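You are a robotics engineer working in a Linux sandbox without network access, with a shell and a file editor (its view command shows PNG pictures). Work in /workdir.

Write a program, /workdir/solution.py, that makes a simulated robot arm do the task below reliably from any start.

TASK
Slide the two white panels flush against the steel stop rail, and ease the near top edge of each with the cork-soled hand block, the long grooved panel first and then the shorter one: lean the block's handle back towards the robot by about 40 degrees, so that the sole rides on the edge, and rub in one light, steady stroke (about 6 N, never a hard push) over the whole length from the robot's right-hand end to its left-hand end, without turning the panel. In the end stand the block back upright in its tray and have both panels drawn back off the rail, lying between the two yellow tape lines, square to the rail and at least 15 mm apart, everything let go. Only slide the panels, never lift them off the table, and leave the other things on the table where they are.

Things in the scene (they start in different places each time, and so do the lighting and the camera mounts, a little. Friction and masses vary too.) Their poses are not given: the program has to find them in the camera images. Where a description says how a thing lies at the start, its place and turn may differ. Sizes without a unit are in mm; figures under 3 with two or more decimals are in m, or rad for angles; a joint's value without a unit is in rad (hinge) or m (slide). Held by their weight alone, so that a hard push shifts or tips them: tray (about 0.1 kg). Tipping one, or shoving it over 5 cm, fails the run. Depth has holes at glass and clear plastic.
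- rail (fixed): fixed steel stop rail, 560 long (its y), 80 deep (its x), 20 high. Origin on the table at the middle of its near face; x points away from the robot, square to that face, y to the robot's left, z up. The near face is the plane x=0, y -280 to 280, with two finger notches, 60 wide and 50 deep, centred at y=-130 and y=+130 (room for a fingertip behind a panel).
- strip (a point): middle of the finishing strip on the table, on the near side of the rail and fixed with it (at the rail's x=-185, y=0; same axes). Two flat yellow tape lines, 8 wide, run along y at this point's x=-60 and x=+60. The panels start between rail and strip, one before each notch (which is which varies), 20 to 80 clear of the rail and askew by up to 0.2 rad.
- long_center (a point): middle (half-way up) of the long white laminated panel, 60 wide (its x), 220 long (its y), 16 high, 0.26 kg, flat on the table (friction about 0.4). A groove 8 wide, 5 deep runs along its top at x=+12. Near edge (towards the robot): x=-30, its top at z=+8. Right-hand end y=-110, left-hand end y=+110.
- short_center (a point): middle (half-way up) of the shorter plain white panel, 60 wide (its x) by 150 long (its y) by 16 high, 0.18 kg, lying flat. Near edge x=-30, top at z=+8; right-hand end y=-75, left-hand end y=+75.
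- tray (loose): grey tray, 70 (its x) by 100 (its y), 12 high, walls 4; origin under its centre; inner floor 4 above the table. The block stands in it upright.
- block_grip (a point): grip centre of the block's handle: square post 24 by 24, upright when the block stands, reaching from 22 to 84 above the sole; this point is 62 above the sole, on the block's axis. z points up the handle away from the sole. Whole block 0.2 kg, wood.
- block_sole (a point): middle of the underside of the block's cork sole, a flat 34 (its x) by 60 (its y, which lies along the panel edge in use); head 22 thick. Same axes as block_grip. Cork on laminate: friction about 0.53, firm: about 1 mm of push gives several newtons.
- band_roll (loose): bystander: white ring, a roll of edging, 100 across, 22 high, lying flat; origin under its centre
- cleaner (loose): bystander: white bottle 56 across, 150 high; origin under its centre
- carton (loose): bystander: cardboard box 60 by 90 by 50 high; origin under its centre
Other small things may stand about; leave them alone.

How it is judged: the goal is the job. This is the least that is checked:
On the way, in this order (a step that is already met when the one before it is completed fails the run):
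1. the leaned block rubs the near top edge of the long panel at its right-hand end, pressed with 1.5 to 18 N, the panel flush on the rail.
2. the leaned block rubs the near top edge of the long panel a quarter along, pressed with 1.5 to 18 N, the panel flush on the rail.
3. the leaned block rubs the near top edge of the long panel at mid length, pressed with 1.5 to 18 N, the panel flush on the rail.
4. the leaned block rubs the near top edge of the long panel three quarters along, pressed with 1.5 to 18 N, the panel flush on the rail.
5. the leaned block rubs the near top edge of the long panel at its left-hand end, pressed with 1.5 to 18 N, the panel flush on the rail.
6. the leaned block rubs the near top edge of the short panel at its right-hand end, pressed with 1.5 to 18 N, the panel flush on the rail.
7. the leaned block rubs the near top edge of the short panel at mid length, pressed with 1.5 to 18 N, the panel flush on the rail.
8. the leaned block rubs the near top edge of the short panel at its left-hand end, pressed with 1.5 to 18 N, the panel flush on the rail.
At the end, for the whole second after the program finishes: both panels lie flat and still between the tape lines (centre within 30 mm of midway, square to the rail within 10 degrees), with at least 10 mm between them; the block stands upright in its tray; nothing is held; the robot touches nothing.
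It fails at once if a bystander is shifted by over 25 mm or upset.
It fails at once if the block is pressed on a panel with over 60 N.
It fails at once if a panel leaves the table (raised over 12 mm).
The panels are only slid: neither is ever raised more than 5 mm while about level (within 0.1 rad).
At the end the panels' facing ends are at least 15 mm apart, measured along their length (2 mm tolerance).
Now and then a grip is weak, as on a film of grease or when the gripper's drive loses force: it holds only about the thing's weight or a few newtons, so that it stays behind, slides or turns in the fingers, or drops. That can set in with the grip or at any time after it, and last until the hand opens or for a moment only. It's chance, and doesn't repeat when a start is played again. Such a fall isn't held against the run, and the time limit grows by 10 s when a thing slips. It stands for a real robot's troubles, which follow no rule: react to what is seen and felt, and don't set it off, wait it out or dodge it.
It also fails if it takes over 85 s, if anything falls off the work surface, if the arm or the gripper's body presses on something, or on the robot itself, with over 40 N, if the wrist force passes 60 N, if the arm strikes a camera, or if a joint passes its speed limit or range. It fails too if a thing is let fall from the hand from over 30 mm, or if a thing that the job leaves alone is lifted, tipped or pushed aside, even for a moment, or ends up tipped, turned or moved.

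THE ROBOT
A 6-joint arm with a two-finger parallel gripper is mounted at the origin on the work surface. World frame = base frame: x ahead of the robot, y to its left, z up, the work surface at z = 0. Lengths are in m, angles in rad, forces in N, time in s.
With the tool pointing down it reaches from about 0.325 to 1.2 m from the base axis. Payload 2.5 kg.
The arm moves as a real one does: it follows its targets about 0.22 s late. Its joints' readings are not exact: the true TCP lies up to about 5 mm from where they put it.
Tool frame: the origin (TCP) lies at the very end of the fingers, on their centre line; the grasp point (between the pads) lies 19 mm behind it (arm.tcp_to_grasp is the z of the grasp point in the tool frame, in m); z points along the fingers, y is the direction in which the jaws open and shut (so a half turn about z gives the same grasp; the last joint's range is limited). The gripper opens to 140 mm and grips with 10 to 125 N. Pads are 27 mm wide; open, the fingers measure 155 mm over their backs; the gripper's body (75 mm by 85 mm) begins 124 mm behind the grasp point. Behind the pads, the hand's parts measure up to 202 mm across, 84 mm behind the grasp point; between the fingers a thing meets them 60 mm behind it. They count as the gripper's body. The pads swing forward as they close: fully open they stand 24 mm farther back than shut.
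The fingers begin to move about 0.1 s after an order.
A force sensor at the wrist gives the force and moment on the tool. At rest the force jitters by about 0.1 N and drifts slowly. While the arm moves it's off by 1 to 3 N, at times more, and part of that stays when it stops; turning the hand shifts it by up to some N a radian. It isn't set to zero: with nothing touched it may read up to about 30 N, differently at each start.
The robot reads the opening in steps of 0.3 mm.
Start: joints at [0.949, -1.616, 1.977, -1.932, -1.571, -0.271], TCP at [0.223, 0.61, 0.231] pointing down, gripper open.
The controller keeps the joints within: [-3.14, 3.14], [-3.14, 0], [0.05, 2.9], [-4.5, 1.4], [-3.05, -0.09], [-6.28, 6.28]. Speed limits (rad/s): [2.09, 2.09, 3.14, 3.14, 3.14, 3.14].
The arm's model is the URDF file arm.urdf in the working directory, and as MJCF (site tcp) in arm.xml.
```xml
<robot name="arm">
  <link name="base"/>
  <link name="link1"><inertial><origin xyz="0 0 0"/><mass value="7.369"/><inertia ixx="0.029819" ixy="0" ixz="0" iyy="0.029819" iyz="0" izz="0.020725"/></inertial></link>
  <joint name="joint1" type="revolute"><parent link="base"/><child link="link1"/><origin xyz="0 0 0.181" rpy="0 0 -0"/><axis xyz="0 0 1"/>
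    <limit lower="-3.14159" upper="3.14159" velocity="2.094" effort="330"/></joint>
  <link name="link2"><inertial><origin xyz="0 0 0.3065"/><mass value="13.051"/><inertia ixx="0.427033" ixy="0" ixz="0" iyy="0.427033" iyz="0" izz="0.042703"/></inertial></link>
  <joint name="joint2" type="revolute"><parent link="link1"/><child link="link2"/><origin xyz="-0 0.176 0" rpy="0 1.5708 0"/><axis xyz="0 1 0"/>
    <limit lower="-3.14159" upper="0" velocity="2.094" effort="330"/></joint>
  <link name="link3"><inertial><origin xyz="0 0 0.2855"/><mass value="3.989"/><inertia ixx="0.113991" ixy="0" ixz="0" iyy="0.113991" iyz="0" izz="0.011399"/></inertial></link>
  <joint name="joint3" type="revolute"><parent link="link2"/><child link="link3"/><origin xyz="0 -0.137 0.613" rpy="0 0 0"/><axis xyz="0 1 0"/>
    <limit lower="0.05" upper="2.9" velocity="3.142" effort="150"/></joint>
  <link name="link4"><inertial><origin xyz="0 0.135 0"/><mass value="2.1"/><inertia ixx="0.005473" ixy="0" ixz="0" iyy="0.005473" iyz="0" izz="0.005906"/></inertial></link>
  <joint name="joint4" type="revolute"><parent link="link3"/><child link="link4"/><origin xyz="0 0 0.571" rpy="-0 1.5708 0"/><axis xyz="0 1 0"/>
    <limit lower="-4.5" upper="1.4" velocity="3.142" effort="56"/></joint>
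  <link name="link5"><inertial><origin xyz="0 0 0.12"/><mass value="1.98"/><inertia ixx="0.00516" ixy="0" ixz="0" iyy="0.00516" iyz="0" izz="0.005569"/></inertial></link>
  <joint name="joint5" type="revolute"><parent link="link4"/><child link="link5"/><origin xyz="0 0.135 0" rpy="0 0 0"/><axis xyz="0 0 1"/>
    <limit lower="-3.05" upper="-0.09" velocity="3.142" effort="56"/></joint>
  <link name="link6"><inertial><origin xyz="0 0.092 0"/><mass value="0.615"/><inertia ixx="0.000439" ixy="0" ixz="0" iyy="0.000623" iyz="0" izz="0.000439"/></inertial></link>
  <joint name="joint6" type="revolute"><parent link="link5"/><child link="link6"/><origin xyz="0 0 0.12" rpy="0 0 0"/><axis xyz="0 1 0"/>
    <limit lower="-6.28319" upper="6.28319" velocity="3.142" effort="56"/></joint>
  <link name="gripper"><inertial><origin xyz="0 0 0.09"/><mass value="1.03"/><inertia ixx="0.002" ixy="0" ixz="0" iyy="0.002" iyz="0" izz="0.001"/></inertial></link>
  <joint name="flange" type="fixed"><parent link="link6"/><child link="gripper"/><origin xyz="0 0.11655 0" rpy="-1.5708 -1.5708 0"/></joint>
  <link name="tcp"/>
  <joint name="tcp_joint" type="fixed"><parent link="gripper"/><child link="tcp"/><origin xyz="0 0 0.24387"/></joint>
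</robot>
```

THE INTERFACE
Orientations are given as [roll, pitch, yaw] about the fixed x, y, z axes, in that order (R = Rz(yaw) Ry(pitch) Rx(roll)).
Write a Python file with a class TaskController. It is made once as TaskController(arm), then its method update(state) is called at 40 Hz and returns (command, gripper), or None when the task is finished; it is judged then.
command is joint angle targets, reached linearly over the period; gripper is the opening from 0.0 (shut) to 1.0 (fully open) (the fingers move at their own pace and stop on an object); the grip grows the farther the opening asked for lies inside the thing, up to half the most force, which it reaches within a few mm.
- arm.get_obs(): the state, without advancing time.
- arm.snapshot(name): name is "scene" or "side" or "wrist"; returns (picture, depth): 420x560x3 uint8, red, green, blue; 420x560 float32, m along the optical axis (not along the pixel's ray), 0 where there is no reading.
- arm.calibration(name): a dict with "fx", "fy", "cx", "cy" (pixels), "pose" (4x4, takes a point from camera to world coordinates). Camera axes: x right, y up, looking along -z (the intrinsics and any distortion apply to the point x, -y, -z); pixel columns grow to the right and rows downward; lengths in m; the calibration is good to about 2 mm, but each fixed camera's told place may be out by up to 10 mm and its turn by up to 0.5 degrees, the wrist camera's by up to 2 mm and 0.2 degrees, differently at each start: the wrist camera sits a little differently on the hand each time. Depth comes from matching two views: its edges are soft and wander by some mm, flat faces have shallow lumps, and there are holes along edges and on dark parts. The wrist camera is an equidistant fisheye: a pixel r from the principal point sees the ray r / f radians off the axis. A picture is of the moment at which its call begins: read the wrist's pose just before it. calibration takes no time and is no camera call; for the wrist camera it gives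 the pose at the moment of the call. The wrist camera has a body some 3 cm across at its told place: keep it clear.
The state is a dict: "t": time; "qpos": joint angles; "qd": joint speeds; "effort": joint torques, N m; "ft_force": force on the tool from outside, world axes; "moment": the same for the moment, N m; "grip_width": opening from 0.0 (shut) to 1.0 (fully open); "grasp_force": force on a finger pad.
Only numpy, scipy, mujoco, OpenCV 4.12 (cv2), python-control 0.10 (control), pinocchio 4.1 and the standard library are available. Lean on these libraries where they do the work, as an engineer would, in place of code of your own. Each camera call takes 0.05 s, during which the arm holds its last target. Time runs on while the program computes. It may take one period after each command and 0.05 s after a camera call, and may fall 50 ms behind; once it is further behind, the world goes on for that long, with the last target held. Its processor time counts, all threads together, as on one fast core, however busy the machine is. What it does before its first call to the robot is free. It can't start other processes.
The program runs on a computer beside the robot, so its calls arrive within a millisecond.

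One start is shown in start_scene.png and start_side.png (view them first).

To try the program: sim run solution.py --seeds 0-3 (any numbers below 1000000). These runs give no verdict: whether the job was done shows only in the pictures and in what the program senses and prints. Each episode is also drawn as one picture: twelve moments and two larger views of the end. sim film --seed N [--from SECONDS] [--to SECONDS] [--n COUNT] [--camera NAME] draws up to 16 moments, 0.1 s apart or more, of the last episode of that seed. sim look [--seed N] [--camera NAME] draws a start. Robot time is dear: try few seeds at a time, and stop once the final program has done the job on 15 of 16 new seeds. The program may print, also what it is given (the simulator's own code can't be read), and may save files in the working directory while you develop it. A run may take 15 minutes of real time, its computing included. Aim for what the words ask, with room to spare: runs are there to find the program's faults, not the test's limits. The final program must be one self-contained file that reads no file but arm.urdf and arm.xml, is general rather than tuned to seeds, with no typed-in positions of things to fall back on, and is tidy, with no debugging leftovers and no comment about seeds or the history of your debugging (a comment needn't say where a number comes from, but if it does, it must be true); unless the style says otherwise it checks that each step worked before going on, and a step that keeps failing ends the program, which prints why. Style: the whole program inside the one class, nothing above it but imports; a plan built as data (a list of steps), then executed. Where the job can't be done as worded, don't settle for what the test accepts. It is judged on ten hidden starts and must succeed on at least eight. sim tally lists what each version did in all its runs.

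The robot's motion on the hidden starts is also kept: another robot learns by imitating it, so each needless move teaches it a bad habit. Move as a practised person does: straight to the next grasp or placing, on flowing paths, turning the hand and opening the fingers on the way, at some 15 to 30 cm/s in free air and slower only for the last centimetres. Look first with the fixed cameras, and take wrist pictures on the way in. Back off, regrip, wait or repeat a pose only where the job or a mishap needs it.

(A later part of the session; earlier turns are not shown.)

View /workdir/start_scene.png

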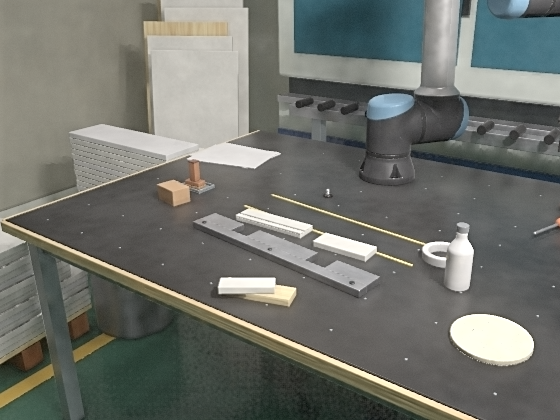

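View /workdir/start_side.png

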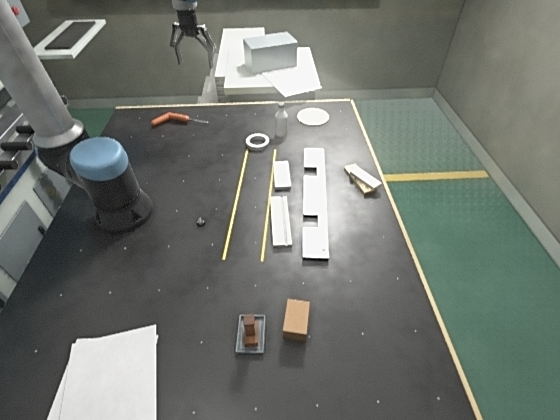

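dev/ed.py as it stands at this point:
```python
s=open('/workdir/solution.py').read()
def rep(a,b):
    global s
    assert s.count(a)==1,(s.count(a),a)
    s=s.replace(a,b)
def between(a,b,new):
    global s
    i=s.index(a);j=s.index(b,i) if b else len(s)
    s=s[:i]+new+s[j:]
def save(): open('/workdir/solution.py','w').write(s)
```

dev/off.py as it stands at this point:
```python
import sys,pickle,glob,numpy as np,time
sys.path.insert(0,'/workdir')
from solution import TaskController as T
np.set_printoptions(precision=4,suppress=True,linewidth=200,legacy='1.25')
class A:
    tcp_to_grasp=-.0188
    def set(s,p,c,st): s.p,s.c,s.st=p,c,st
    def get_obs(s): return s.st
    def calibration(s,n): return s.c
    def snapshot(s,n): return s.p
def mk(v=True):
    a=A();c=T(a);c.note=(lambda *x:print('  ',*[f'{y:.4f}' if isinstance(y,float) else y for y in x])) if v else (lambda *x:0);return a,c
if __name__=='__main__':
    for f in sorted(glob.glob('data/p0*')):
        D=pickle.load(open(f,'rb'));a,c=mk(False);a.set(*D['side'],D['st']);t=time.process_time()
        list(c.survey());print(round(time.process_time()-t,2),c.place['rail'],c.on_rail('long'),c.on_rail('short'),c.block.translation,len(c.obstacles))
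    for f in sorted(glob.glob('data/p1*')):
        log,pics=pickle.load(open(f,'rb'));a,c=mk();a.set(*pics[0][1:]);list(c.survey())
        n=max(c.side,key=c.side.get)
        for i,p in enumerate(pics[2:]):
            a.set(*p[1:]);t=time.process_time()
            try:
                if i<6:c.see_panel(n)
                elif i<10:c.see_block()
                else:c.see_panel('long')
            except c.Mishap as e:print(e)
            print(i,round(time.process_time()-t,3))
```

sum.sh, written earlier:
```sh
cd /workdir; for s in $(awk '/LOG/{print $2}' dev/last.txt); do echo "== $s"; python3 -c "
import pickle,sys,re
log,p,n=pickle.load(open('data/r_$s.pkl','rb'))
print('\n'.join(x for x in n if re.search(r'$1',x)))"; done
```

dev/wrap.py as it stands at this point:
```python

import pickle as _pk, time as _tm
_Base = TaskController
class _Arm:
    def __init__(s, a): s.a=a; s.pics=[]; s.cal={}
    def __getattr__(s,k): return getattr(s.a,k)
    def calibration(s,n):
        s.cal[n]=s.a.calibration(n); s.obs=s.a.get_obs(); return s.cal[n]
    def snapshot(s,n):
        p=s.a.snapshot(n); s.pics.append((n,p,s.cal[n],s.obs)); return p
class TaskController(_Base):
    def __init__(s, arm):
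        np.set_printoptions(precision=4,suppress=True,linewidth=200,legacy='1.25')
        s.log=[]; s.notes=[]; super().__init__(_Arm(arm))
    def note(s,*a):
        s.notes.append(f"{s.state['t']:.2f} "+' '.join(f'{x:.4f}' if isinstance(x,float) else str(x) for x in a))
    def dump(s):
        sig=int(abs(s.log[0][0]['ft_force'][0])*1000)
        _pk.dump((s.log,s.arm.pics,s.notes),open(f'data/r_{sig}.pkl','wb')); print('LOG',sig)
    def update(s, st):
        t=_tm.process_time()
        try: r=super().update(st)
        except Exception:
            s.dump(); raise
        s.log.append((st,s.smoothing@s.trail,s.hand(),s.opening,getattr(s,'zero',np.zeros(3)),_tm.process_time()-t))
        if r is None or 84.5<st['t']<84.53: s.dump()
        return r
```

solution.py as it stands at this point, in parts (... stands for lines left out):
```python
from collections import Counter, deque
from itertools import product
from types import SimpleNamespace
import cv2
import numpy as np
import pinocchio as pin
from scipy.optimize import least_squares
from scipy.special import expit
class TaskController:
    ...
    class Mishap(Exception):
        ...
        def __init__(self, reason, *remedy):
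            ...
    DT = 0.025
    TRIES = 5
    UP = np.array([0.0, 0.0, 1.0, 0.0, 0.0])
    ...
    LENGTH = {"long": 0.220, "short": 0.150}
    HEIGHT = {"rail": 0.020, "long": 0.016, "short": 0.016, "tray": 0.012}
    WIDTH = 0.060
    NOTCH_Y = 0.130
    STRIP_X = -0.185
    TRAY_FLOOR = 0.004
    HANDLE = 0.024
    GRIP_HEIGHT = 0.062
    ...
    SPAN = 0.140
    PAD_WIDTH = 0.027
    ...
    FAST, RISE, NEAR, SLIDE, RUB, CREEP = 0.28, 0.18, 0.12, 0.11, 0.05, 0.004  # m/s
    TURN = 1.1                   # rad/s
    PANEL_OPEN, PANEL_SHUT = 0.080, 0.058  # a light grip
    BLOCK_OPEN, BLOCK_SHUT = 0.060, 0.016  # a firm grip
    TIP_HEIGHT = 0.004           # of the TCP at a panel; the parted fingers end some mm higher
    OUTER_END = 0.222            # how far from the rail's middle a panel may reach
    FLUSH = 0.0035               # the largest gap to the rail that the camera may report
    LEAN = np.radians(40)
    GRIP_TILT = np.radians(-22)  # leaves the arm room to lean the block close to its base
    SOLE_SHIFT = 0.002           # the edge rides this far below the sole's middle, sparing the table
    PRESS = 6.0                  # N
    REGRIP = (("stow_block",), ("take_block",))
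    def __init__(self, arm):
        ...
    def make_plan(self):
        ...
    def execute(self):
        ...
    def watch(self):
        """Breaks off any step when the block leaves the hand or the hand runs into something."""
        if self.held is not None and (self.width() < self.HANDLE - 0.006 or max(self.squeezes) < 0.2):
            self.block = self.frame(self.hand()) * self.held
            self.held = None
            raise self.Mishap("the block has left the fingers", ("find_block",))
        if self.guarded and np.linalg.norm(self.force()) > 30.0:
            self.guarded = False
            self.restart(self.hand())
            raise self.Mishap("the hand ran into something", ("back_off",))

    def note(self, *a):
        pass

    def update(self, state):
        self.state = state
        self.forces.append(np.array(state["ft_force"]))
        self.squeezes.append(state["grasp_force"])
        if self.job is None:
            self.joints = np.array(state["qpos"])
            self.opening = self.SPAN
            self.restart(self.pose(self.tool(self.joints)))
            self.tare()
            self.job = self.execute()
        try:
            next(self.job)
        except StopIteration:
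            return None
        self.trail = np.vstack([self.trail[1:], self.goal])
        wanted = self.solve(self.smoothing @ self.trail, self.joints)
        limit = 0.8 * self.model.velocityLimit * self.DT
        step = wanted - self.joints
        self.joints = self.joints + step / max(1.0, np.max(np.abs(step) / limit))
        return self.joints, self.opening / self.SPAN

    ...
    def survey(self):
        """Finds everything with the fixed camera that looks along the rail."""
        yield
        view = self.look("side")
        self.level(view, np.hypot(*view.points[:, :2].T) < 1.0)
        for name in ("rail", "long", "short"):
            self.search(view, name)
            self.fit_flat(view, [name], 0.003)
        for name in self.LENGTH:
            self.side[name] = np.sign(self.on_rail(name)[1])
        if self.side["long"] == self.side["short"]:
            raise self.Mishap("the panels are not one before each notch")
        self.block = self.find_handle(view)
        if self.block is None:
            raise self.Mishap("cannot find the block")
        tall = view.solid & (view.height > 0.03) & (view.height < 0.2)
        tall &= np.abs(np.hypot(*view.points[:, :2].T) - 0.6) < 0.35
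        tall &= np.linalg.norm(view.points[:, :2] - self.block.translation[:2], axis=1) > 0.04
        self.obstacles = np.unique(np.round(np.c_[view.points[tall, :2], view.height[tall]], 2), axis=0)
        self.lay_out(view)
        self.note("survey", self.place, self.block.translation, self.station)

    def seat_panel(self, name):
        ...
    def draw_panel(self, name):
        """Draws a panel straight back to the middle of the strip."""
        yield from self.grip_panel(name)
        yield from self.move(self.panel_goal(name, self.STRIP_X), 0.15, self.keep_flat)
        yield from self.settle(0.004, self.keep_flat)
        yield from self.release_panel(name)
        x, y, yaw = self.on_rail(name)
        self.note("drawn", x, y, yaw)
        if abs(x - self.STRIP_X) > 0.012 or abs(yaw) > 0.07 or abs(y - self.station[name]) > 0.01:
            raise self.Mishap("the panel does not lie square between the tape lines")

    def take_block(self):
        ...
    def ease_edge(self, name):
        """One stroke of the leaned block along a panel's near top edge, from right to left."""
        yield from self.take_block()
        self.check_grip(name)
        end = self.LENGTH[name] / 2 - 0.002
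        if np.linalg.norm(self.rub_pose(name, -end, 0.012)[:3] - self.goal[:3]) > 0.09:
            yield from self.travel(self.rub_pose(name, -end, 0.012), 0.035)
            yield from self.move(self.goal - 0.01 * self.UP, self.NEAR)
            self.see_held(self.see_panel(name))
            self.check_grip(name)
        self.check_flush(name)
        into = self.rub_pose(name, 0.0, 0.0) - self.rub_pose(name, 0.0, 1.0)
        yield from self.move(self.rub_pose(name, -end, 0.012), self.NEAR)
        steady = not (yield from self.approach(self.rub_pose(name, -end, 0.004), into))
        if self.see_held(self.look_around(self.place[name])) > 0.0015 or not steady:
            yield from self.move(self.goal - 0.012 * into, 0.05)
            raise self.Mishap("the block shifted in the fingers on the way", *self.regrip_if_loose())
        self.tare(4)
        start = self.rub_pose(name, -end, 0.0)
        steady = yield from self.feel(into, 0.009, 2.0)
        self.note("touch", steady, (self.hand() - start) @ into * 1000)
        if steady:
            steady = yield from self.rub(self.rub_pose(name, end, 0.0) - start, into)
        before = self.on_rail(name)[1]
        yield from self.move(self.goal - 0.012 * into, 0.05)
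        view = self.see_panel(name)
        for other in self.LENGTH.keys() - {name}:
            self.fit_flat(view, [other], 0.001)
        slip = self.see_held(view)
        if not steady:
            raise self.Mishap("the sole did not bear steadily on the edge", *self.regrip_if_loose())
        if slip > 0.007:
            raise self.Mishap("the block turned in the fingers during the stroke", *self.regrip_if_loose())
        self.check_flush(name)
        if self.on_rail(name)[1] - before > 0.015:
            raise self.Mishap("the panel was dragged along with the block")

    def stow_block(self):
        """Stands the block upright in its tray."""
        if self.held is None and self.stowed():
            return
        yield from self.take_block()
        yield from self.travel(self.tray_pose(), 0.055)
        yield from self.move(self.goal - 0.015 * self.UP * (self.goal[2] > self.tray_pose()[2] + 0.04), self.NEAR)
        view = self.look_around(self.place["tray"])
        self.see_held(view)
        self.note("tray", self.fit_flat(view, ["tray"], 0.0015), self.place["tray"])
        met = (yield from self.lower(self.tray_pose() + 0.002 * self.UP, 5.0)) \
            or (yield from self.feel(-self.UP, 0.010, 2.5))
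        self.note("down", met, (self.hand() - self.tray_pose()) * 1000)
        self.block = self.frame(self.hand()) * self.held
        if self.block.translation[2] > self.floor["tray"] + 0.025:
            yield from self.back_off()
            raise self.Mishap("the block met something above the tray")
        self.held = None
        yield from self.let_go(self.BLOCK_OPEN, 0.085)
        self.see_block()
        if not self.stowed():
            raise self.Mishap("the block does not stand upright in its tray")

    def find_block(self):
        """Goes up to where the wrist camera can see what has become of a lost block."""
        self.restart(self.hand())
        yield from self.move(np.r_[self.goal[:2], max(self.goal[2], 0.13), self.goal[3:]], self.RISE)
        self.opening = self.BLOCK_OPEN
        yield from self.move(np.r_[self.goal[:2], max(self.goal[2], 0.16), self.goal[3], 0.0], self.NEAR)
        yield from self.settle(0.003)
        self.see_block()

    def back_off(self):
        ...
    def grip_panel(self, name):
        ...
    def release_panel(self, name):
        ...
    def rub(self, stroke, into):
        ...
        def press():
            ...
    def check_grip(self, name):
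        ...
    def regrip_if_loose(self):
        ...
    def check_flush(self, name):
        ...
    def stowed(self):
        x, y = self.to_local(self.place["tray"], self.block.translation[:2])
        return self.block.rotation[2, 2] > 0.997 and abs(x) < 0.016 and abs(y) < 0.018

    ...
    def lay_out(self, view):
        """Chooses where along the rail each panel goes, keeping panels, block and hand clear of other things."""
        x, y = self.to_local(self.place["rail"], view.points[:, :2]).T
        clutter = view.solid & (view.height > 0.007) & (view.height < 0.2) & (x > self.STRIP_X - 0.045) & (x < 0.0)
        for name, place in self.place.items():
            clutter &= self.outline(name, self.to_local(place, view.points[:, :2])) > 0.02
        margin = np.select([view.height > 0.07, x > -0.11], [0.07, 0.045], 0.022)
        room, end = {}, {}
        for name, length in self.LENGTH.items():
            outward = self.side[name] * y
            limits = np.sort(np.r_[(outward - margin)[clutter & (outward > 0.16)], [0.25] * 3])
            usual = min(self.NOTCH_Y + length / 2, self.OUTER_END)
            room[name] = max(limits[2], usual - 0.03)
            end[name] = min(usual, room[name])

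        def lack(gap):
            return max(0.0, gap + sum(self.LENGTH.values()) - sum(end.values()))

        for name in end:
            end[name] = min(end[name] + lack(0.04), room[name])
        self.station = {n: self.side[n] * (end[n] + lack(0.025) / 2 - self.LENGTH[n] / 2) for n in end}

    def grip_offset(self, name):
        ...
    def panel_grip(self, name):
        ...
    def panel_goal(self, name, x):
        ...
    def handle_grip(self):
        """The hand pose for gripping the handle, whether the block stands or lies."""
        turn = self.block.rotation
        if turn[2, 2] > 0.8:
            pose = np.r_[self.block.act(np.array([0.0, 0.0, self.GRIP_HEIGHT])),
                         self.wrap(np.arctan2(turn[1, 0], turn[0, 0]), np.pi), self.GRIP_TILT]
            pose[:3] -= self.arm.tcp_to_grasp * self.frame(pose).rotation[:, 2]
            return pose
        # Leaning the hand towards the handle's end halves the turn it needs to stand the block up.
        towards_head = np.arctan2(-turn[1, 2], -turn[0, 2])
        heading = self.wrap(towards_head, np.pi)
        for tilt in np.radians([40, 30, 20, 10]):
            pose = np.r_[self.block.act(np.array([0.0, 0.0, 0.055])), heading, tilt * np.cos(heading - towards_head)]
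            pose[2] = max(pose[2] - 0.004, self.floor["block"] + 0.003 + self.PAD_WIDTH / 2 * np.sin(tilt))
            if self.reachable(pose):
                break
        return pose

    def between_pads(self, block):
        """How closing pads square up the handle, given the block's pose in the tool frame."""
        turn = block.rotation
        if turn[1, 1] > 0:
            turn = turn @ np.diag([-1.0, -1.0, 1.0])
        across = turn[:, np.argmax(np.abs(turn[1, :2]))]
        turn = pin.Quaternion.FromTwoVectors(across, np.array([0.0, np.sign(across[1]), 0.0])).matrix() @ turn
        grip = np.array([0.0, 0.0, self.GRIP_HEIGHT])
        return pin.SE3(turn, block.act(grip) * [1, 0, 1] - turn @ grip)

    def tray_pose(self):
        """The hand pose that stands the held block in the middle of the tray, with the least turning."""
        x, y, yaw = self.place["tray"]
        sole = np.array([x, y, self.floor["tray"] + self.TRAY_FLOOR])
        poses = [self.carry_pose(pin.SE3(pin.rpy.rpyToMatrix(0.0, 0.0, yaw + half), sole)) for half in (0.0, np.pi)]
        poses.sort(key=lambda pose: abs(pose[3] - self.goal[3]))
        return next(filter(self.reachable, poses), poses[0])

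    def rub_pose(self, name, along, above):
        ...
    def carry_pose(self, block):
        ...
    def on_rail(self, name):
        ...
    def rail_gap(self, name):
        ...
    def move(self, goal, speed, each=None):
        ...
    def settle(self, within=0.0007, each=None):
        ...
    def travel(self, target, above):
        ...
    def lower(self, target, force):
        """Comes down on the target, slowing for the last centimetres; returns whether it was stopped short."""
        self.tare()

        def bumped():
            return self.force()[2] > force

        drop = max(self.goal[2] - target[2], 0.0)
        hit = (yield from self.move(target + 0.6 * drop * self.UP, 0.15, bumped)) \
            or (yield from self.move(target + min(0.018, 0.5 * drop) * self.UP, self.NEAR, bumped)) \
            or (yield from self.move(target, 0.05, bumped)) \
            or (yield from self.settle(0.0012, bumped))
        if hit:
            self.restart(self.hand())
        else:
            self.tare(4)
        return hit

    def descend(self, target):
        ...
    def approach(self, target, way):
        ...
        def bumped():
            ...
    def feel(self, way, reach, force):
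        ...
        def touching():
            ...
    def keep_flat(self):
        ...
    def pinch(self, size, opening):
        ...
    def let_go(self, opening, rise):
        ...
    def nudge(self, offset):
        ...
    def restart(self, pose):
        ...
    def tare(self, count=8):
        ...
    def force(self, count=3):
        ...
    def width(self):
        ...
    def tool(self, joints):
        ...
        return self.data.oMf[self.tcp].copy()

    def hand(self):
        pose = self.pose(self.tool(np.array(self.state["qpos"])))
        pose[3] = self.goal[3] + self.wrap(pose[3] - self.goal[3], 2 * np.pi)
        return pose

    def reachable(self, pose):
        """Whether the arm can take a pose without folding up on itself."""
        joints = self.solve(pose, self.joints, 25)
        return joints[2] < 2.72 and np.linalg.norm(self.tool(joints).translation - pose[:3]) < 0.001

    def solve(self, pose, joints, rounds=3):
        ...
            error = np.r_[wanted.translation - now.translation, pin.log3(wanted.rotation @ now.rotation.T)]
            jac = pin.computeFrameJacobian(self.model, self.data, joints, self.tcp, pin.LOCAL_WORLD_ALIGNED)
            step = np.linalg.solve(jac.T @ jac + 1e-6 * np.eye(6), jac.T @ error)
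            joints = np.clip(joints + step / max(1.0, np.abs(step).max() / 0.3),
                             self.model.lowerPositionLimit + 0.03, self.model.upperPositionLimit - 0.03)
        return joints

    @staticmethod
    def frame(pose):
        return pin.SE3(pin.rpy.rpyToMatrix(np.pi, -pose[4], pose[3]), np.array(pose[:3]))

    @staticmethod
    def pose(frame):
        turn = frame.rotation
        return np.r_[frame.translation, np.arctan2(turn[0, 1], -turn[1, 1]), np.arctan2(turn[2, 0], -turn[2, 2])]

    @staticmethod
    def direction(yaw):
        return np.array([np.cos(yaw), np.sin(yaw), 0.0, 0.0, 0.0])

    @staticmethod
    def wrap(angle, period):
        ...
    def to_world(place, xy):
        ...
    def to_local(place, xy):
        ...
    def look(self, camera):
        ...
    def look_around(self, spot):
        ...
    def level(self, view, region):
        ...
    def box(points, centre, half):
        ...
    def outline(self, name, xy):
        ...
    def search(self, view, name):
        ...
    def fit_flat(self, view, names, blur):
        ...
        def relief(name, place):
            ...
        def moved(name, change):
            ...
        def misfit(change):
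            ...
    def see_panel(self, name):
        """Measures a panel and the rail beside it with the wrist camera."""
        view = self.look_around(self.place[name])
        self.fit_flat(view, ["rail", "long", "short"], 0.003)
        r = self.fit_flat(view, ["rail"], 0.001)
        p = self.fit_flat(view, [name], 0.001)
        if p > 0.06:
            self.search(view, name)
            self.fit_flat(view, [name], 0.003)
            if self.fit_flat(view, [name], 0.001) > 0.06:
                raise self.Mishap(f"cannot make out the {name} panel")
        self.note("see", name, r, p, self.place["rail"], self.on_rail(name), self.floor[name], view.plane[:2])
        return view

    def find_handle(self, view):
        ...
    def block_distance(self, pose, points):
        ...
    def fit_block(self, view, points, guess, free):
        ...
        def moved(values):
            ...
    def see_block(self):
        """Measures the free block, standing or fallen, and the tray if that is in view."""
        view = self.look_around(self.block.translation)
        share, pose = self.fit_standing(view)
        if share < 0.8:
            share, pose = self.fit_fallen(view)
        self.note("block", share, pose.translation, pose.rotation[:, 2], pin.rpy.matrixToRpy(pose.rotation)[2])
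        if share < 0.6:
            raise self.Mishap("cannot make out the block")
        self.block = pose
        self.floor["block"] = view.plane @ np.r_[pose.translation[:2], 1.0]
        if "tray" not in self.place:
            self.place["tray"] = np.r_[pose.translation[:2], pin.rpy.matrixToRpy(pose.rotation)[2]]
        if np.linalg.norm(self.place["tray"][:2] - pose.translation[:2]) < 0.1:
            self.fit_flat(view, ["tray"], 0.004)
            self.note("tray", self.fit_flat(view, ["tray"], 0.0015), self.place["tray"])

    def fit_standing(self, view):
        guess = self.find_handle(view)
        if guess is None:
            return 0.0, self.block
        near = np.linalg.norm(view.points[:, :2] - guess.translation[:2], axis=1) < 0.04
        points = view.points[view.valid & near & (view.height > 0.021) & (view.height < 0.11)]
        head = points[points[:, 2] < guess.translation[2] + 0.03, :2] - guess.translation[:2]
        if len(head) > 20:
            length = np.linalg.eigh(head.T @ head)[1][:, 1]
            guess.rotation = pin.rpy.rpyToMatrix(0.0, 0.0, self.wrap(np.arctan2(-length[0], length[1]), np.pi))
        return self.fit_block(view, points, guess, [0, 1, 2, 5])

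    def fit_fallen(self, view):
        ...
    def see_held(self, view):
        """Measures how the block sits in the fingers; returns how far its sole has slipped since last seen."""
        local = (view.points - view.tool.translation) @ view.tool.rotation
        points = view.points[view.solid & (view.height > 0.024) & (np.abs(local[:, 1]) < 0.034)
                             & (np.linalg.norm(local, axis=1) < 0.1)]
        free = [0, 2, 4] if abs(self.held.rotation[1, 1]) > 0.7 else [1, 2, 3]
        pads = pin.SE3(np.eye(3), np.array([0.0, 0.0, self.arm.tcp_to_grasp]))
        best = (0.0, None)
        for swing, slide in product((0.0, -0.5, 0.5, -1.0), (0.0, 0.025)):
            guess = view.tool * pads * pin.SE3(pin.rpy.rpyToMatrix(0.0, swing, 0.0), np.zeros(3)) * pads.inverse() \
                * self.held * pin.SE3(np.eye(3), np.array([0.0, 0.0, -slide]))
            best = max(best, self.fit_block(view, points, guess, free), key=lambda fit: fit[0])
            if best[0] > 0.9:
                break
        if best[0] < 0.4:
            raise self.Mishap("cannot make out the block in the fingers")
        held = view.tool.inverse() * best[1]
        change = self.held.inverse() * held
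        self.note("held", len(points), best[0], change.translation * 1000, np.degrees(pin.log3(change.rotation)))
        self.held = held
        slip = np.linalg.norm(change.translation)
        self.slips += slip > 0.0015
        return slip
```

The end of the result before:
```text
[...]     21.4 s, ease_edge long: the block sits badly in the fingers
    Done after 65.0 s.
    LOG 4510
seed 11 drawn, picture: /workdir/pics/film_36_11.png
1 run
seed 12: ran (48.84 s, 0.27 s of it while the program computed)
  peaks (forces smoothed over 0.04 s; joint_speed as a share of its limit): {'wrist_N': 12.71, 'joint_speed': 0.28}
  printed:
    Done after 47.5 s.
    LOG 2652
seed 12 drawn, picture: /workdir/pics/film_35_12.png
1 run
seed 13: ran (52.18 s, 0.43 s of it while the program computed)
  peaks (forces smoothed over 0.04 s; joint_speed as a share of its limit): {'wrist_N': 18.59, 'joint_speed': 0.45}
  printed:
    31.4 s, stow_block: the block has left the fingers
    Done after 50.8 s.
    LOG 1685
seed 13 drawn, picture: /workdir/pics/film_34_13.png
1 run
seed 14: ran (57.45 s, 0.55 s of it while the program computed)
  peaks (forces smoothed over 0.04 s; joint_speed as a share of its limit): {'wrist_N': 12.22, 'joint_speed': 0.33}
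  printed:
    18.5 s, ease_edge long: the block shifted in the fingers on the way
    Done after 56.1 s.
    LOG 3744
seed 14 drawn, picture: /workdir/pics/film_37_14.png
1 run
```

```bash
cd /workdir; cat dev/f_[abcd].txt > dev/last.txt; sh dev/sum.sh 'block|held|touch|stroke|down|ease|tray|survey'
```

```bash
cd /workdir; sim film --seed 11 --from 16.5 --to 33 --n 16 --camera side
```

```text
== 4510
0.00 step ('survey',)
0.03 survey {'rail': array([ 0.6148,  0.0403, -0.114 ]), 'long': array([ 0.5261,  0.1893, -0.2737]), 'short': array([ 0.5274, -0.0778, -0.1118])} [ 0.3744 -0.4555  0.015 ] {'long': 0.10145744132627214, 'short': -0.13}
11.71 step ('take_block',)
13.53 block 0.9870 [ 0.3637 -0.4437  0.0007] [0. 0. 1.] 0.2363
13.53 tray 0.0100 [ 0.3636 -0.4498  0.0993]
15.96 held 1348 1.0000 [-0.21    0.      0.2704] [-0.      0.4175  0.    ]
15.96 step ('ease_edge', 'long')
17.26 step ('find_block',)
18.18 block 1.0000 [ 0.4709 -0.2494  0.0146] [ 0.9953  0.0474 -0.0851] -3.0539
18.18 step ('ease_edge', 'long')
19.03 block 1.0000 [ 0.4716 -0.25    0.0161] [ 0.9964  0.0225 -0.0818] -3.1250
21.36 held 650 1.0000 [-0.5412 -0.     -0.0725] [-0.     -0.1343 -0.    ]
21.36 step ('stow_block',)
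23.41 held 715 1.0000 [6.3688 0.     1.9314] [-0.     -2.3772 -0.    ]
23.41 tray 0.0000 [ 0.3678 -0.4573  0.0694]
25.33 down True [-0.0138  0.0662  0.2357  0.017  -0.0536]
25.93 block 0.9710 [ 0.3672 -0.4584 -0.0012] [0. 0. 1.] 0.0705
25.93 tray 0.0542 [ 0.3683 -0.4468  0.0891]
25.93 step ('take_block',)
27.36 block 0.9769 [ 0.3637 -0.4598 -0.    ] [0. 0. 1.] 0.0921
27.36 tray 0.0000 [ 0.3639 -0.4492  0.0927]
29.63 held 1348 1.0000 [-0.3933 -0.      0.9104] [-0.      0.2225  0.    ]
29.63 step ('ease_edge', 'long')
31.78 held 1275 1.0000 [-0.1091  0.      0.1021] [-0.      0.1287  0.    ]
32.71 held 1320 1.0000 [ 0.0392  0.     -0.0638] [-0.     -0.0907  0.    ]
34.06 touch True -0.1507
39.03 stroke False 4.5445 6.0046 7.8584 0.0843
39.28 held 1336 1.0000 [-0.0593  0.      0.0674] [-0.      0.0707 -0.    ]
39.28 step ('ease_edge', 'short')
41.81 held 1283 1.0000 [ 0.0582  0.     -0.0537] [-0.     -0.0225 -0.    ]
43.61 held 1276 1.0000 [0.0114 0.     0.0484] [-0.      0.0257 -0.    ]
45.18 touch True 0.6791
48.76 stroke False 4.1761 6.5718 8.3439 -0.4539
49.01 held 1249 1.0000 [ 0.0421  0.     -0.0216] [-0.     -0.1167 -0.    ]
49.01 step ('stow_block',)
51.13 held 1332 1.0000 [-0.0289  0.     -0.0129] [-0.      0.0347 -0.    ]
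51.13 tray 0.0000 [ 0.3635 -0.4485  0.1077]
52.96 down True [-0.0028  0.0638  0.0645 -0.0012 -0.0104]
53.56 block 0.9726 [ 0.3642 -0.4492  0.0008] [0. 0. 1.] 0.1078
53.56 tray 0.0000 [ 0.3638 -0.4495  0.1014]
== 2652
0.00 step ('survey',)
0.03 survey {'rail': array([ 0.6682,  0.0413, -0.0679]), 'long': array([ 0.584 , -0.0748, -0.2228]), 'short': array([ 0.5794,  0.1701, -0.0312])} [ 0.3529 -0.3827  0.0047] {'long': -0.112, 'short': 0.13}
11.79 step ('take_block',)
13.57 block 0.9819 [ 0.3546 -0.3765  0.0005] [0. 0. 1.] 0.0145
13.57 tray 0.0333 [ 0.3488 -0.3717 -0.0256]
15.89 held 1321 1.0000 [-0.3094  0.      0.3493] [-0.      0.7009  0.    ]
15.89 step ('ease_edge', 'long')
17.17 held 1318 1.0000 [-0.0724 -0.      0.0614] [-0.      0.0514  0.    ]
18.09 held 1260 1.0000 [ 0.0577 -0.     -0.0243] [-0.     -0.1007  0.    ]
19.39 touch True -0.3305
24.34 stroke False 2.0995 5.9860 7.7309 0.1075
24.59 held 1380 1.0000 [-0.1266  0.      0.2625] [-0.      0.1723  0.    ]
24.59 step ('ease_edge', 'short')
25.77 held 1358 1.0000 [ 0.0851 -0.     -0.012 ] [-0.     -0.0003  0.    ]
27.22 touch True 0.2362
30.79 stroke False 4.4679 5.8269 7.4685 0.2506
31.04 held 1400 1.0000 [-0.0444 -0.      0.125 ] [-0.     0.042  0.   ]
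31.04 step ('stow_block',)
33.89 held 1400 1.0000 [ 0.1036  0.     -0.0621] [-0.     -0.0891  0.    ]
33.89 tray 0.0000 [ 0.3489 -0.3711 -0.0286]
35.64 down True [-0.0203  0.0795  0.4251 -0.0024 -0.0225]
36.24 block 0.9805 [ 0.3494 -0.3706  0.0008] [0. 0. 1.] -0.0250
36.24 tray 0.0000 [ 0.3492 -0.3712 -0.0284]
== 1685
0.00 step ('survey',)
0.03 survey {'rail': array([ 0.6639,  0.0777, -0.0535]), 'long': array([ 0.5827, -0.033 , -0.2592]), 'short': array([0.5656, 0.2257, 0.0618])} [ 0.5493 -0.3414  0.0083] {'long': -0.112, 'short': 0.13}
11.18 step ('take_block',)
12.83 block 0.9614 [ 0.5491 -0.3318  0.0001] [0. 0. 1.] -0.0556
12.83 tray 0.0000 [ 0.5536 -0.3379  0.0069]
15.18 held 1329 1.0000 [-0.0693  0.      0.426 ] [-0.      0.5433  0.    ]
15.18 step ('ease_edge', 'long')
16.13 held 1290 1.0000 [ 0.105  -0.      0.0132] [-0.     -0.1592  0.    ]
17.06 held 1247 1.0000 [-0.296   0.      0.0009] [-0.      0.2797 -0.    ]
18.48 touch True 0.0930
23.46 stroke False 4.2767 6.4122 8.1179 -0.4890
23.71 held 1292 1.0000 [ 0.2368  0.     -0.0252] [-0.     -0.2625 -0.    ]
23.71 step ('ease_edge', 'short')
24.91 held 1307 1.0000 [-0.0163  0.     -0.0253] [-0.     -0.0185 -0.    ]
26.18 touch True -0.4576
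29.73 stroke False 4.1882 5.7063 7.7340 0.3772
29.98 held 1336 1.0000 [ 0.0141 -0.      0.0616] [-0.     -0.0184 -0.    ]
29.98 step ('stow_block',)
31.38 step ('find_block',)
32.26 block 1.0000 [0.556  0.1184 0.0139] [-0.9468 -0.3139 -0.0708] 0.3959
32.26 step ('stow_block',)
32.83 block 1.0000 [0.5554 0.1218 0.0136] [-0.9456 -0.3178 -0.0699] 0.2466
35.16 held 1459 1.0000 [ 0.567   0.     -0.6418] [-0.     -0.0319  0.    ]
37.06 held 1444 1.0000 [ 0.1186  0.     -0.8279] [-0.     -0.0859  0.    ]
37.06 tray 0.0213 [ 0.5557 -0.3385  0.006 ]
39.06 down True [-0.0164  0.0354 -0.6156 -0.0355 -0.0654]
39.66 block 0.9913 [ 0.5564 -0.3398  0.002 ] [0. 0. 1.] 0.0001
39.66 tray 0.1071 [ 0.5566 -0.3381 -0.0157]
== 3744
0.00 step ('survey',)
0.03 survey {'rail': array([0.6832, 0.0843, 0.0628]), 'long': array([ 0.6071, -0.0568,  0.178 ]), 'short': array([0.5716, 0.1985, 0.0797])} [ 0.5637 -0.337  -0.0012] {'long': -0.112, 'short': 0.12266628581227874}
12.14 step ('take_block',)
13.87 block 0.9661 [ 0.561  -0.3243 -0.    ] [0. 0. 1.] 0.0388
13.87 tray 0.0000 [ 0.5661 -0.3183 -0.0558]
16.14 held 1413 1.0000 [-0.1897  0.      0.5882] [-0.      0.4562  0.    ]
16.14 step ('ease_edge', 'long')
17.12 held 1394 1.0000 [-0.1095  0.     -0.0031] [-0.      0.0335  0.    ]
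18.19 held 474 1.0000 [-32.3966   0.       5.4241] [-0.     24.5071  0.    ]
18.49 step ('stow_block',)
19.59 held 501 1.0000 [-0.6721  0.      0.0729] [-0.      0.6329  0.    ]
19.59 tray 0.0000 [ 0.5665 -0.3173 -0.0545]
21.24 down True [-0.0406  0.0552  0.8104  0.0005 -0.0916]
21.84 block 0.9335 [ 0.5671 -0.317  -0.0008] [0. 0. 1.] -0.0451
21.84 tray 0.0000 [ 0.5665 -0.3173 -0.0427]
21.84 step ('take_block',)
22.49 block 0.9705 [ 0.567  -0.3173 -0.0008] [0. 0. 1.] -0.0547
22.49 tray 0.0000 [ 0.5667 -0.3177 -0.0374]
24.77 held 1327 1.0000 [-0.2984 -0.      1.0924] [-0.      0.2813  0.    ]
24.77 step ('ease_edge', 'long')
25.67 held 1292 1.0000 [-0.0698  0.     -0.041 ] [-0.      0.0614  0.    ]
26.64 held 1283 1.0000 [-0.1439  0.     -0.0298] [-0.      0.1684  0.    ]
28.17 touch True 0.5498
33.12 stroke False 4.1185 6.1932 7.7733 -0.1858
33.37 held 1301 1.0000 [ 0.0374 -0.      0.0004] [-0.      0.0094  0.    ]
33.37 step ('ease_edge', 'short')
34.49 held 1255 1.0000 [ 0.0258  0.     -0.0597] [-0.     -0.0321  0.    ]
35.89 touch True 0.0523
39.44 stroke False 4.5459 5.8031 8.3860 0.2805
39.69 held 1333 1.0000 [ 0.0486 -0.      0.0915] [-0.     -0.0796  0.    ]
39.69 step ('stow_block',)
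42.42 held 1285 1.0000 [ 0.0978 -0.      0.0338] [-0.     -0.0771  0.    ]
42.42 tray 0.0000 [ 0.5664 -0.3184 -0.0381]
44.19 down True [-0.0465  0.0758  0.4018  0.0053 -0.1119]
44.79 block 0.9834 [ 0.567  -0.3189  0.0003] [0. 0. 1.] -0.0481
44.79 tray 0.0000 [ 0.5666 -0.3179 -0.0445]
```

```text
picture: /workdir/pics/part_0_11.png
```

View /workdir/pics/part_0_11.png

```bash
cd /workdir; python3 -c "
import pickle,cv2,numpy as np
o=[]
for s,a,b in (('4510',18,27.5),('1685',32,40),('3744',18,20)):
  log,pics,notes=pickle.load(open(f'data/r_{s}.pkl','rb'))
  o+=[p[1][0][...,::-1] for p in pics if a<p[3]['t']<b]
o=(o+o)[:12]
cv2.imwrite('m.png',np.vstack([np.hstack(o[i:i+3]) for i in range(0,12,3)]))"
```

View /workdir/m.png

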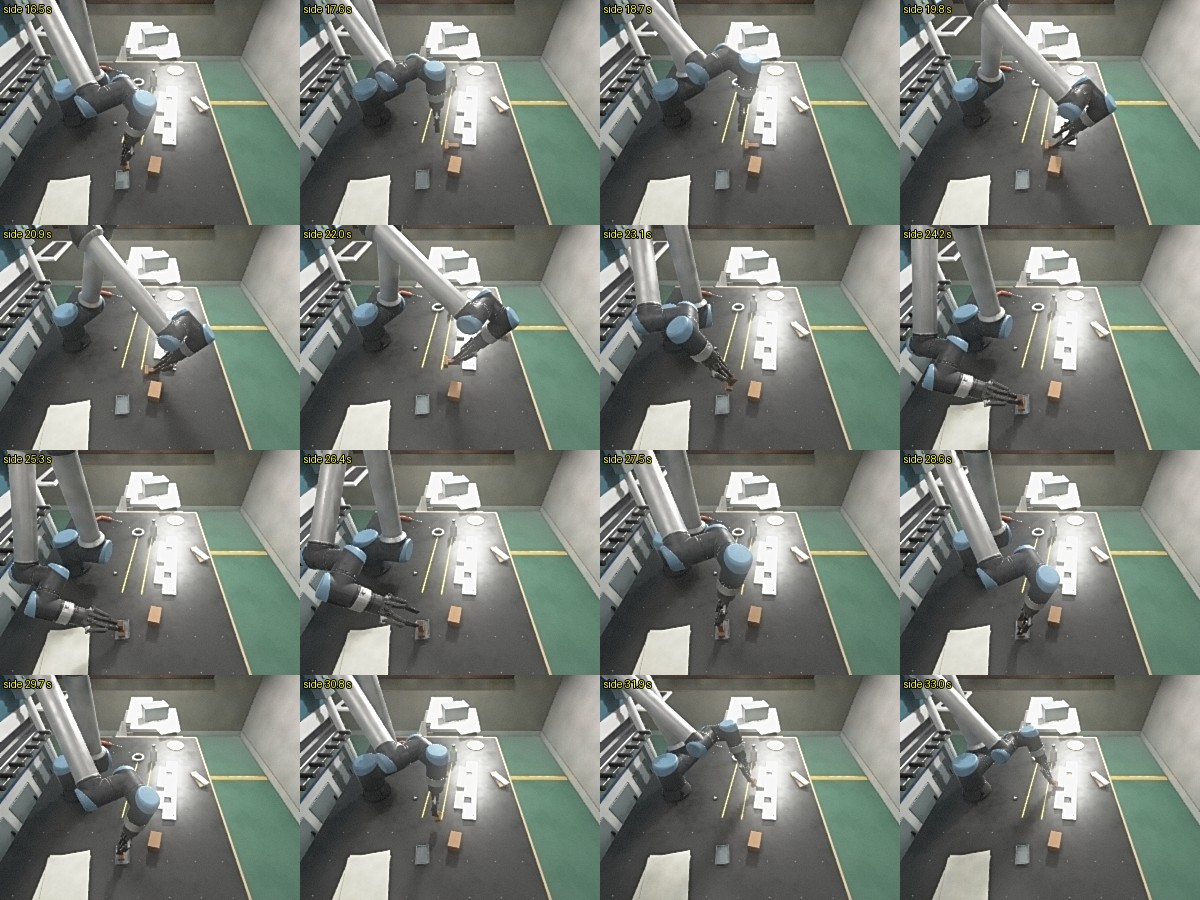

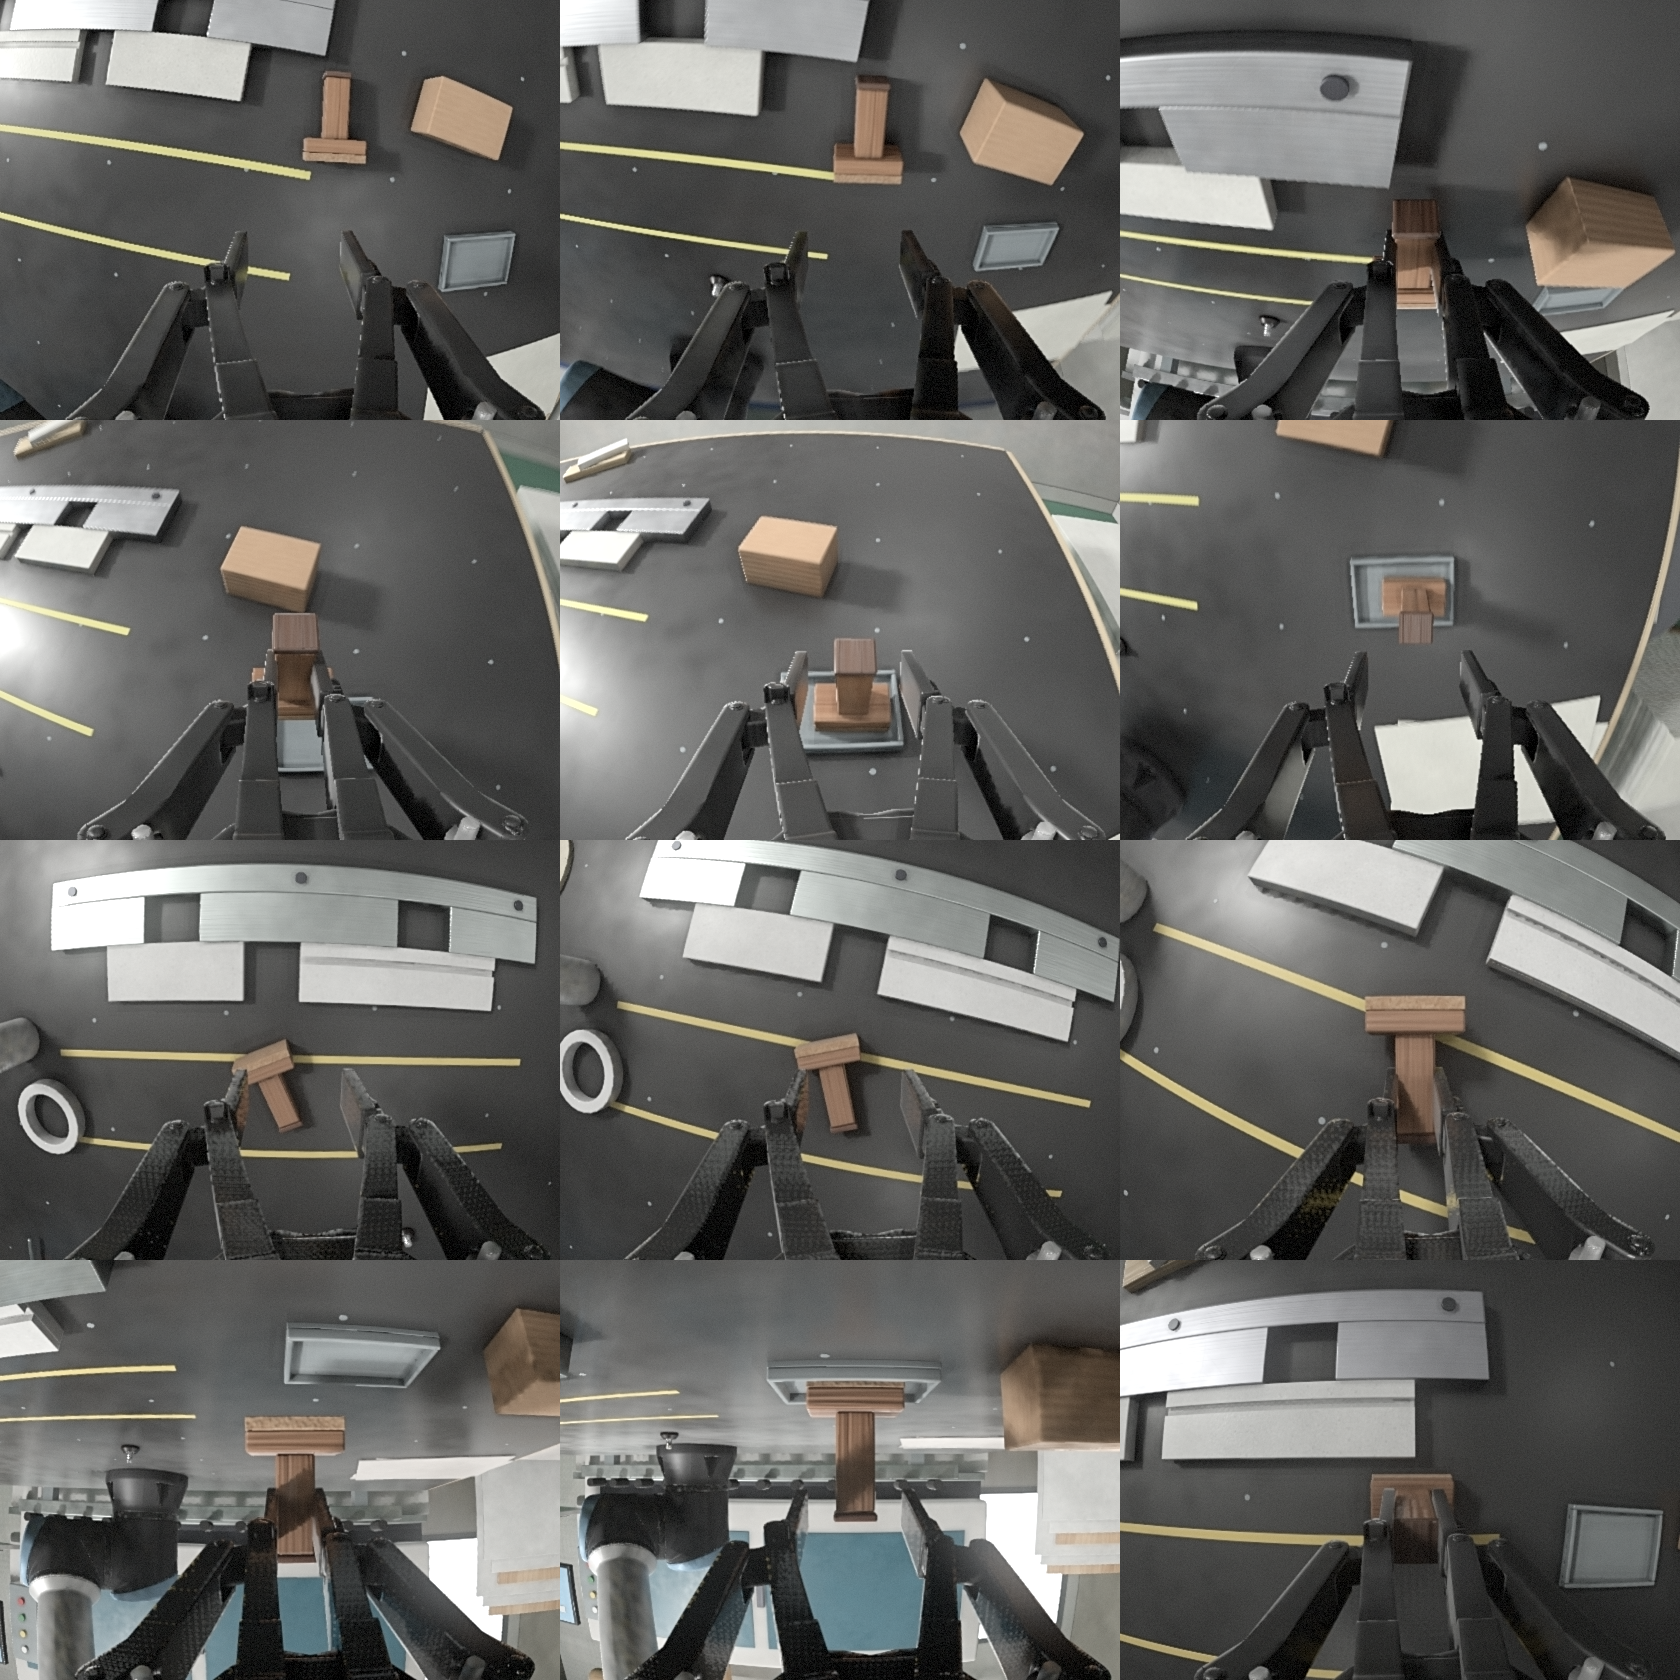

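```bash
cd /workdir/dev; python3 - <<'E'
from ed import *
import ed
between("        # Leaning the hand towards","    def between_pads",'''        # Leaning the hand towards the handle's end shares out the turn that stands the block up.
        # With little lean the hand ends nearly level, so its camera has to be on the upper side then.
        towards_head = np.arctan2(-turn[1, 2], -turn[0, 2])
        poses = []
        for tilt in np.radians([42, 31, 20, 10]):
            heading = self.wrap(towards_head, np.pi) if tilt > 0.5 else self.heading(towards_head + np.pi)
            pose = np.r_[self.block.act(np.array([0.0, 0.0, 0.058])), heading, tilt * np.cos(heading - towards_head)]
            pose[2] = max(pose[2] - 0.004, self.floor["block"] + 0.003 + self.PAD_WIDTH / 2 * np.sin(tilt))
            poses.append(pose)
        return next(filter(self.feasible, poses), poses[-1])

''')
rep("filter(self.reachable, poses)","filter(self.feasible, poses)")
between("    def reachable","    def solve",'''    def feasible(self, pose):
        """Whether the arm can take a pose without folding up, its hand and camera clear of other things."""
        joints = self.solve(pose, self.joints, 25)
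        frame = self.frame(pose)
        if joints[2] > 2.8 or np.linalg.norm(self.tool(joints).translation - pose[:3]) > 0.001:
            return False
        for middle, radius in ((self.camera, 0.03), ([0.0, 0.0, -0.15], 0.05), ([0.0, 0.0, -0.22], 0.05)):
            middle = frame.act(np.array(middle))
            below = np.linalg.norm(self.obstacles[:, :2] - middle[:2], axis=1) < radius + 0.02
            if middle[2] - radius < self.obstacles[below, 2].max(initial=0.02):
                return False
        return True

''')
rep('''            self.tare()
            self.job''','''            self.tare()
            self.camera = self.tool(self.joints).actInv(np.array(self.arm.calibration("wrist")["pose"])[:3, 3])
            self.job''')
rep('''    @staticmethod
    def pose(frame):
        turn = frame.rotation
        return np.r_[frame.translation, np.arctan2(turn[0, 1], -turn[1, 1]), np.arctan2(turn[2, 0], -turn[2, 2])]
''','''    def pose(self, frame):
        turn = frame.rotation
        return np.r_[frame.translation, self.heading(np.arctan2(turn[0, 1], -turn[1, 1])),
                     np.arctan2(turn[2, 0], -turn[2, 2])]

    def heading(self, angle):
        """The same heading within the full turn that suits the last joint's range."""
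        return self.wrap(angle + 0.8, 2 * np.pi) - 0.8
''')
rep('''        self.note("tray", self.fit_flat(view, ["tray"], 0.0015), self.place["tray"])
        met =''','''        self.see_tray(view)
        met =''')
between('''        if np.linalg.norm(self.place["tray"][:2] - pose''',"    def fit_standing",'''            self.floor["tray"] = self.floor["block"]
        self.see_tray(view)

    def see_tray(self, view):
        """Measures the tray, provided that its rim is in view on at least three sides."""
        x, y = self.to_local(self.place["tray"], view.points[view.low, :2]).T
        sides = [np.sum((np.abs(x - cx) < 0.015) & (np.abs(y - cy) < 0.015))
                 for cx, cy in ((0.035, 0.0), (-0.035, 0.0), (0.0, 0.05), (0.0, -0.05))]
        known, floor = self.place["tray"], self.floor["tray"]
        if sorted(sides)[1] > 25:
            self.fit_flat(view, ["tray"], 0.004)
            if self.fit_flat(view, ["tray"], 0.0015) > 0.07:
                self.place["tray"], self.floor["tray"] = known, floor
        self.note("tray", sides, self.place["tray"])

''')
rep('''        x, y = self.to_local(self.place["tray"], self.block.translation[:2])
        return self.block.rotation[2, 2] > 0.997 and abs(x) < 0.016 and abs(y) < 0.018''','''        x, y = self.to_local(self.place["tray"], self.block.translation[:2])
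        z = self.block.translation[2] - self.floor["tray"] - self.TRAY_FLOOR
        return self.block.rotation[2, 2] > 0.997 and abs(x) < 0.016 and abs(y) < 0.018 and abs(z) < 0.005''')
between("        self.restart(self.hand())\n        yield from self.move(np.r_[self.goal[:2], max","        yield from self.settle(0.003)\n        self.see_block",'''        self.restart(self.hand())
        height = max(self.goal[2] + 0.03, 0.15)
        yield from self.move(self.goal + (height - self.goal[2]) * self.UP, self.RISE)
        self.opening = self.BLOCK_OPEN
        spot = self.block.translation[:2] - 0.06 * self.direction(self.goal[3])[:2]
        yield from self.move(np.r_[spot, height + 0.02, self.goal[3], 0.0], self.RISE)
''')
rep("self.look_around(self.place[name])) > 0.0015 or","self.look_around(self.place[name])) > self.SLIP or")
rep("slip > 0.0015","slip > self.SLIP")
rep("    LEAN = ","    SLIP = 0.0025                # the least shift of the sole in the hand that counts as a slip\n    LEAN = ")
rep('''        yield
        view = self.look("side")
''','''        yield
        self.place.clear()
        view = self.look("side")
''')
rep('''        if abs(x - self.STRIP_X) > 0.012 or abs(yaw) > 0.07 or abs(y - self.station[name]) > 0.01:
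''','''        gap = abs(self.station["long"] - self.station["short"]) - sum(self.LENGTH.values()) / 2
        if abs(x - self.STRIP_X) > 0.012 or abs(yaw) > 0.07 or abs(y - self.station[name]) > (gap - 0.017) / 2:
''')
rep('''        r = self.fit_flat(view, ["rail"], 0.001)
        p = self.fit_flat(view, [name], 0.001)
        if p > 0.06:''','''        self.fit_flat(view, ["rail"], 0.001)
        if self.fit_flat(view, [name], 0.001) > 0.06:''')
rep('name, r, p, self','name, self')
ed.save()
E
cd ..; cat > dev/clr.py <<'E'
from off import *
import pinocchio as pin
from itertools import product
for sig in sys.argv[1:]:
    log,pics,notes=pickle.load(open(f'data/r_{sig}.pkl','rb'));a,c=mk(False);a.set(*pics[0][1:]);list(c.survey())
    t=np.array([l[0]['t'] for l in log]);H=np.array([l[2] for l in log]);W=np.array([l[0]['grip_width']*.14 for l in log]);G=np.array([l[0]['grasp_force'] for l in log])
    import re
    bl=[n for n in notes if ' block ' in n]
    def bp(n):
        v=[float(x) for x in re.findall(r'-?\d+\.\d*',n)];return v[0],pin.SE3(pin.rpy.rpyToMatrix(0,0,v[8]),np.array(v[2:5]))
    (t0,B0),(t1,B1)=bp(bl[0]),bp(bl[-1]);held=(G>5)&(W<.03);ta,tb=t[held][0],t[held][-1]
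    i=np.argmax(held);hd=c.frame(H[i]).inverse()*B0
    def hand(w):
        P=[[x,s*(w/2+dy),-z] for x in(-.0135,.0135) for s in(-1,1) for dy in(0,.008) for z in np.arange(0.003,.07,.01)]
        return np.array(P+[[x,s*(w/2+.03),-z] for x in(-.02,.02) for s in(-1,1) for z in(.08,.11,.15)]+[[x,y,-.15] for x in(-.04,.04) for y in (-.04,.04)]+[[.1,0,-.21]])
    blk=np.array(list(product((-.017,.017),(-.03,0,.03),(0,.022))))
    m1=m2=m3=mo=1
    for k in range(0,len(t),2):
        F=c.frame(H[k]);P=hand(W[k])@F.rotation.T+F.translation
        if t[k]<ta-.8: m1=min(m1,c.block_distance(B0,P).min())
        if t[k]>tb+.3: m2=min(m2,c.block_distance(B1,P).min())
        if held[k]: B=F*hd;P=np.vstack([P,blk@B.rotation.T+B.translation])
        O=c.obstacles;d=np.hypot(np.linalg.norm(P[:,None,:2]-O[:,:2],axis=2),np.maximum(P[:,None,2]-O[:,2],0)).min()
        if d<mo: mo,tm=d,t[k]
    print(sig,'finger-block in %.1f out %.1f  obstacles %.1f at %.1f  q3max %.2f'%(m1*1e3,m2*1e3,mo*1e3,tm,max(l[0]['qpos'][2] for l in log)))
E
python3 dev/clr.py 766 235 2749 7006 1179 2849 1629 187 2941 2055 2652
```

```text
766 finger-block in 16.9 out 16.3  obstacles 41.4 at 18.6  q3max 2.47
235 finger-block in 17.6 out 17.6  obstacles 54.8 at 15.2  q3max 2.58
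2749 finger-block in 17.7 out 16.9  obstacles 49.2 at 17.1  q3max 2.56
7006 finger-block in 16.4 out 17.3  obstacles 48.7 at 16.8  q3max 2.63
1179 finger-block in 16.8 out 17.4  obstacles 71.2 at 27.4  q3max 2.55
2849 finger-block in 17.9 out 16.9  obstacles 130.3 at 36.1  q3max 2.61
1629 finger-block in 16.9 out 17.3  obstacles 66.5 at 31.2  q3max 2.60
187 finger-block in 15.2 out 16.7  obstacles 47.8 at 25.4  q3max 2.60
2941 finger-block in 17.5 out 17.1  obstacles 62.4 at 33.7  q3max 2.50
2055 finger-block in 17.8 out 15.6  obstacles 54.6 at 16.0  q3max 2.55
2652 finger-block in 17.2 out 17.0  obstacles 69.7 at 16.9  q3max 2.53
```

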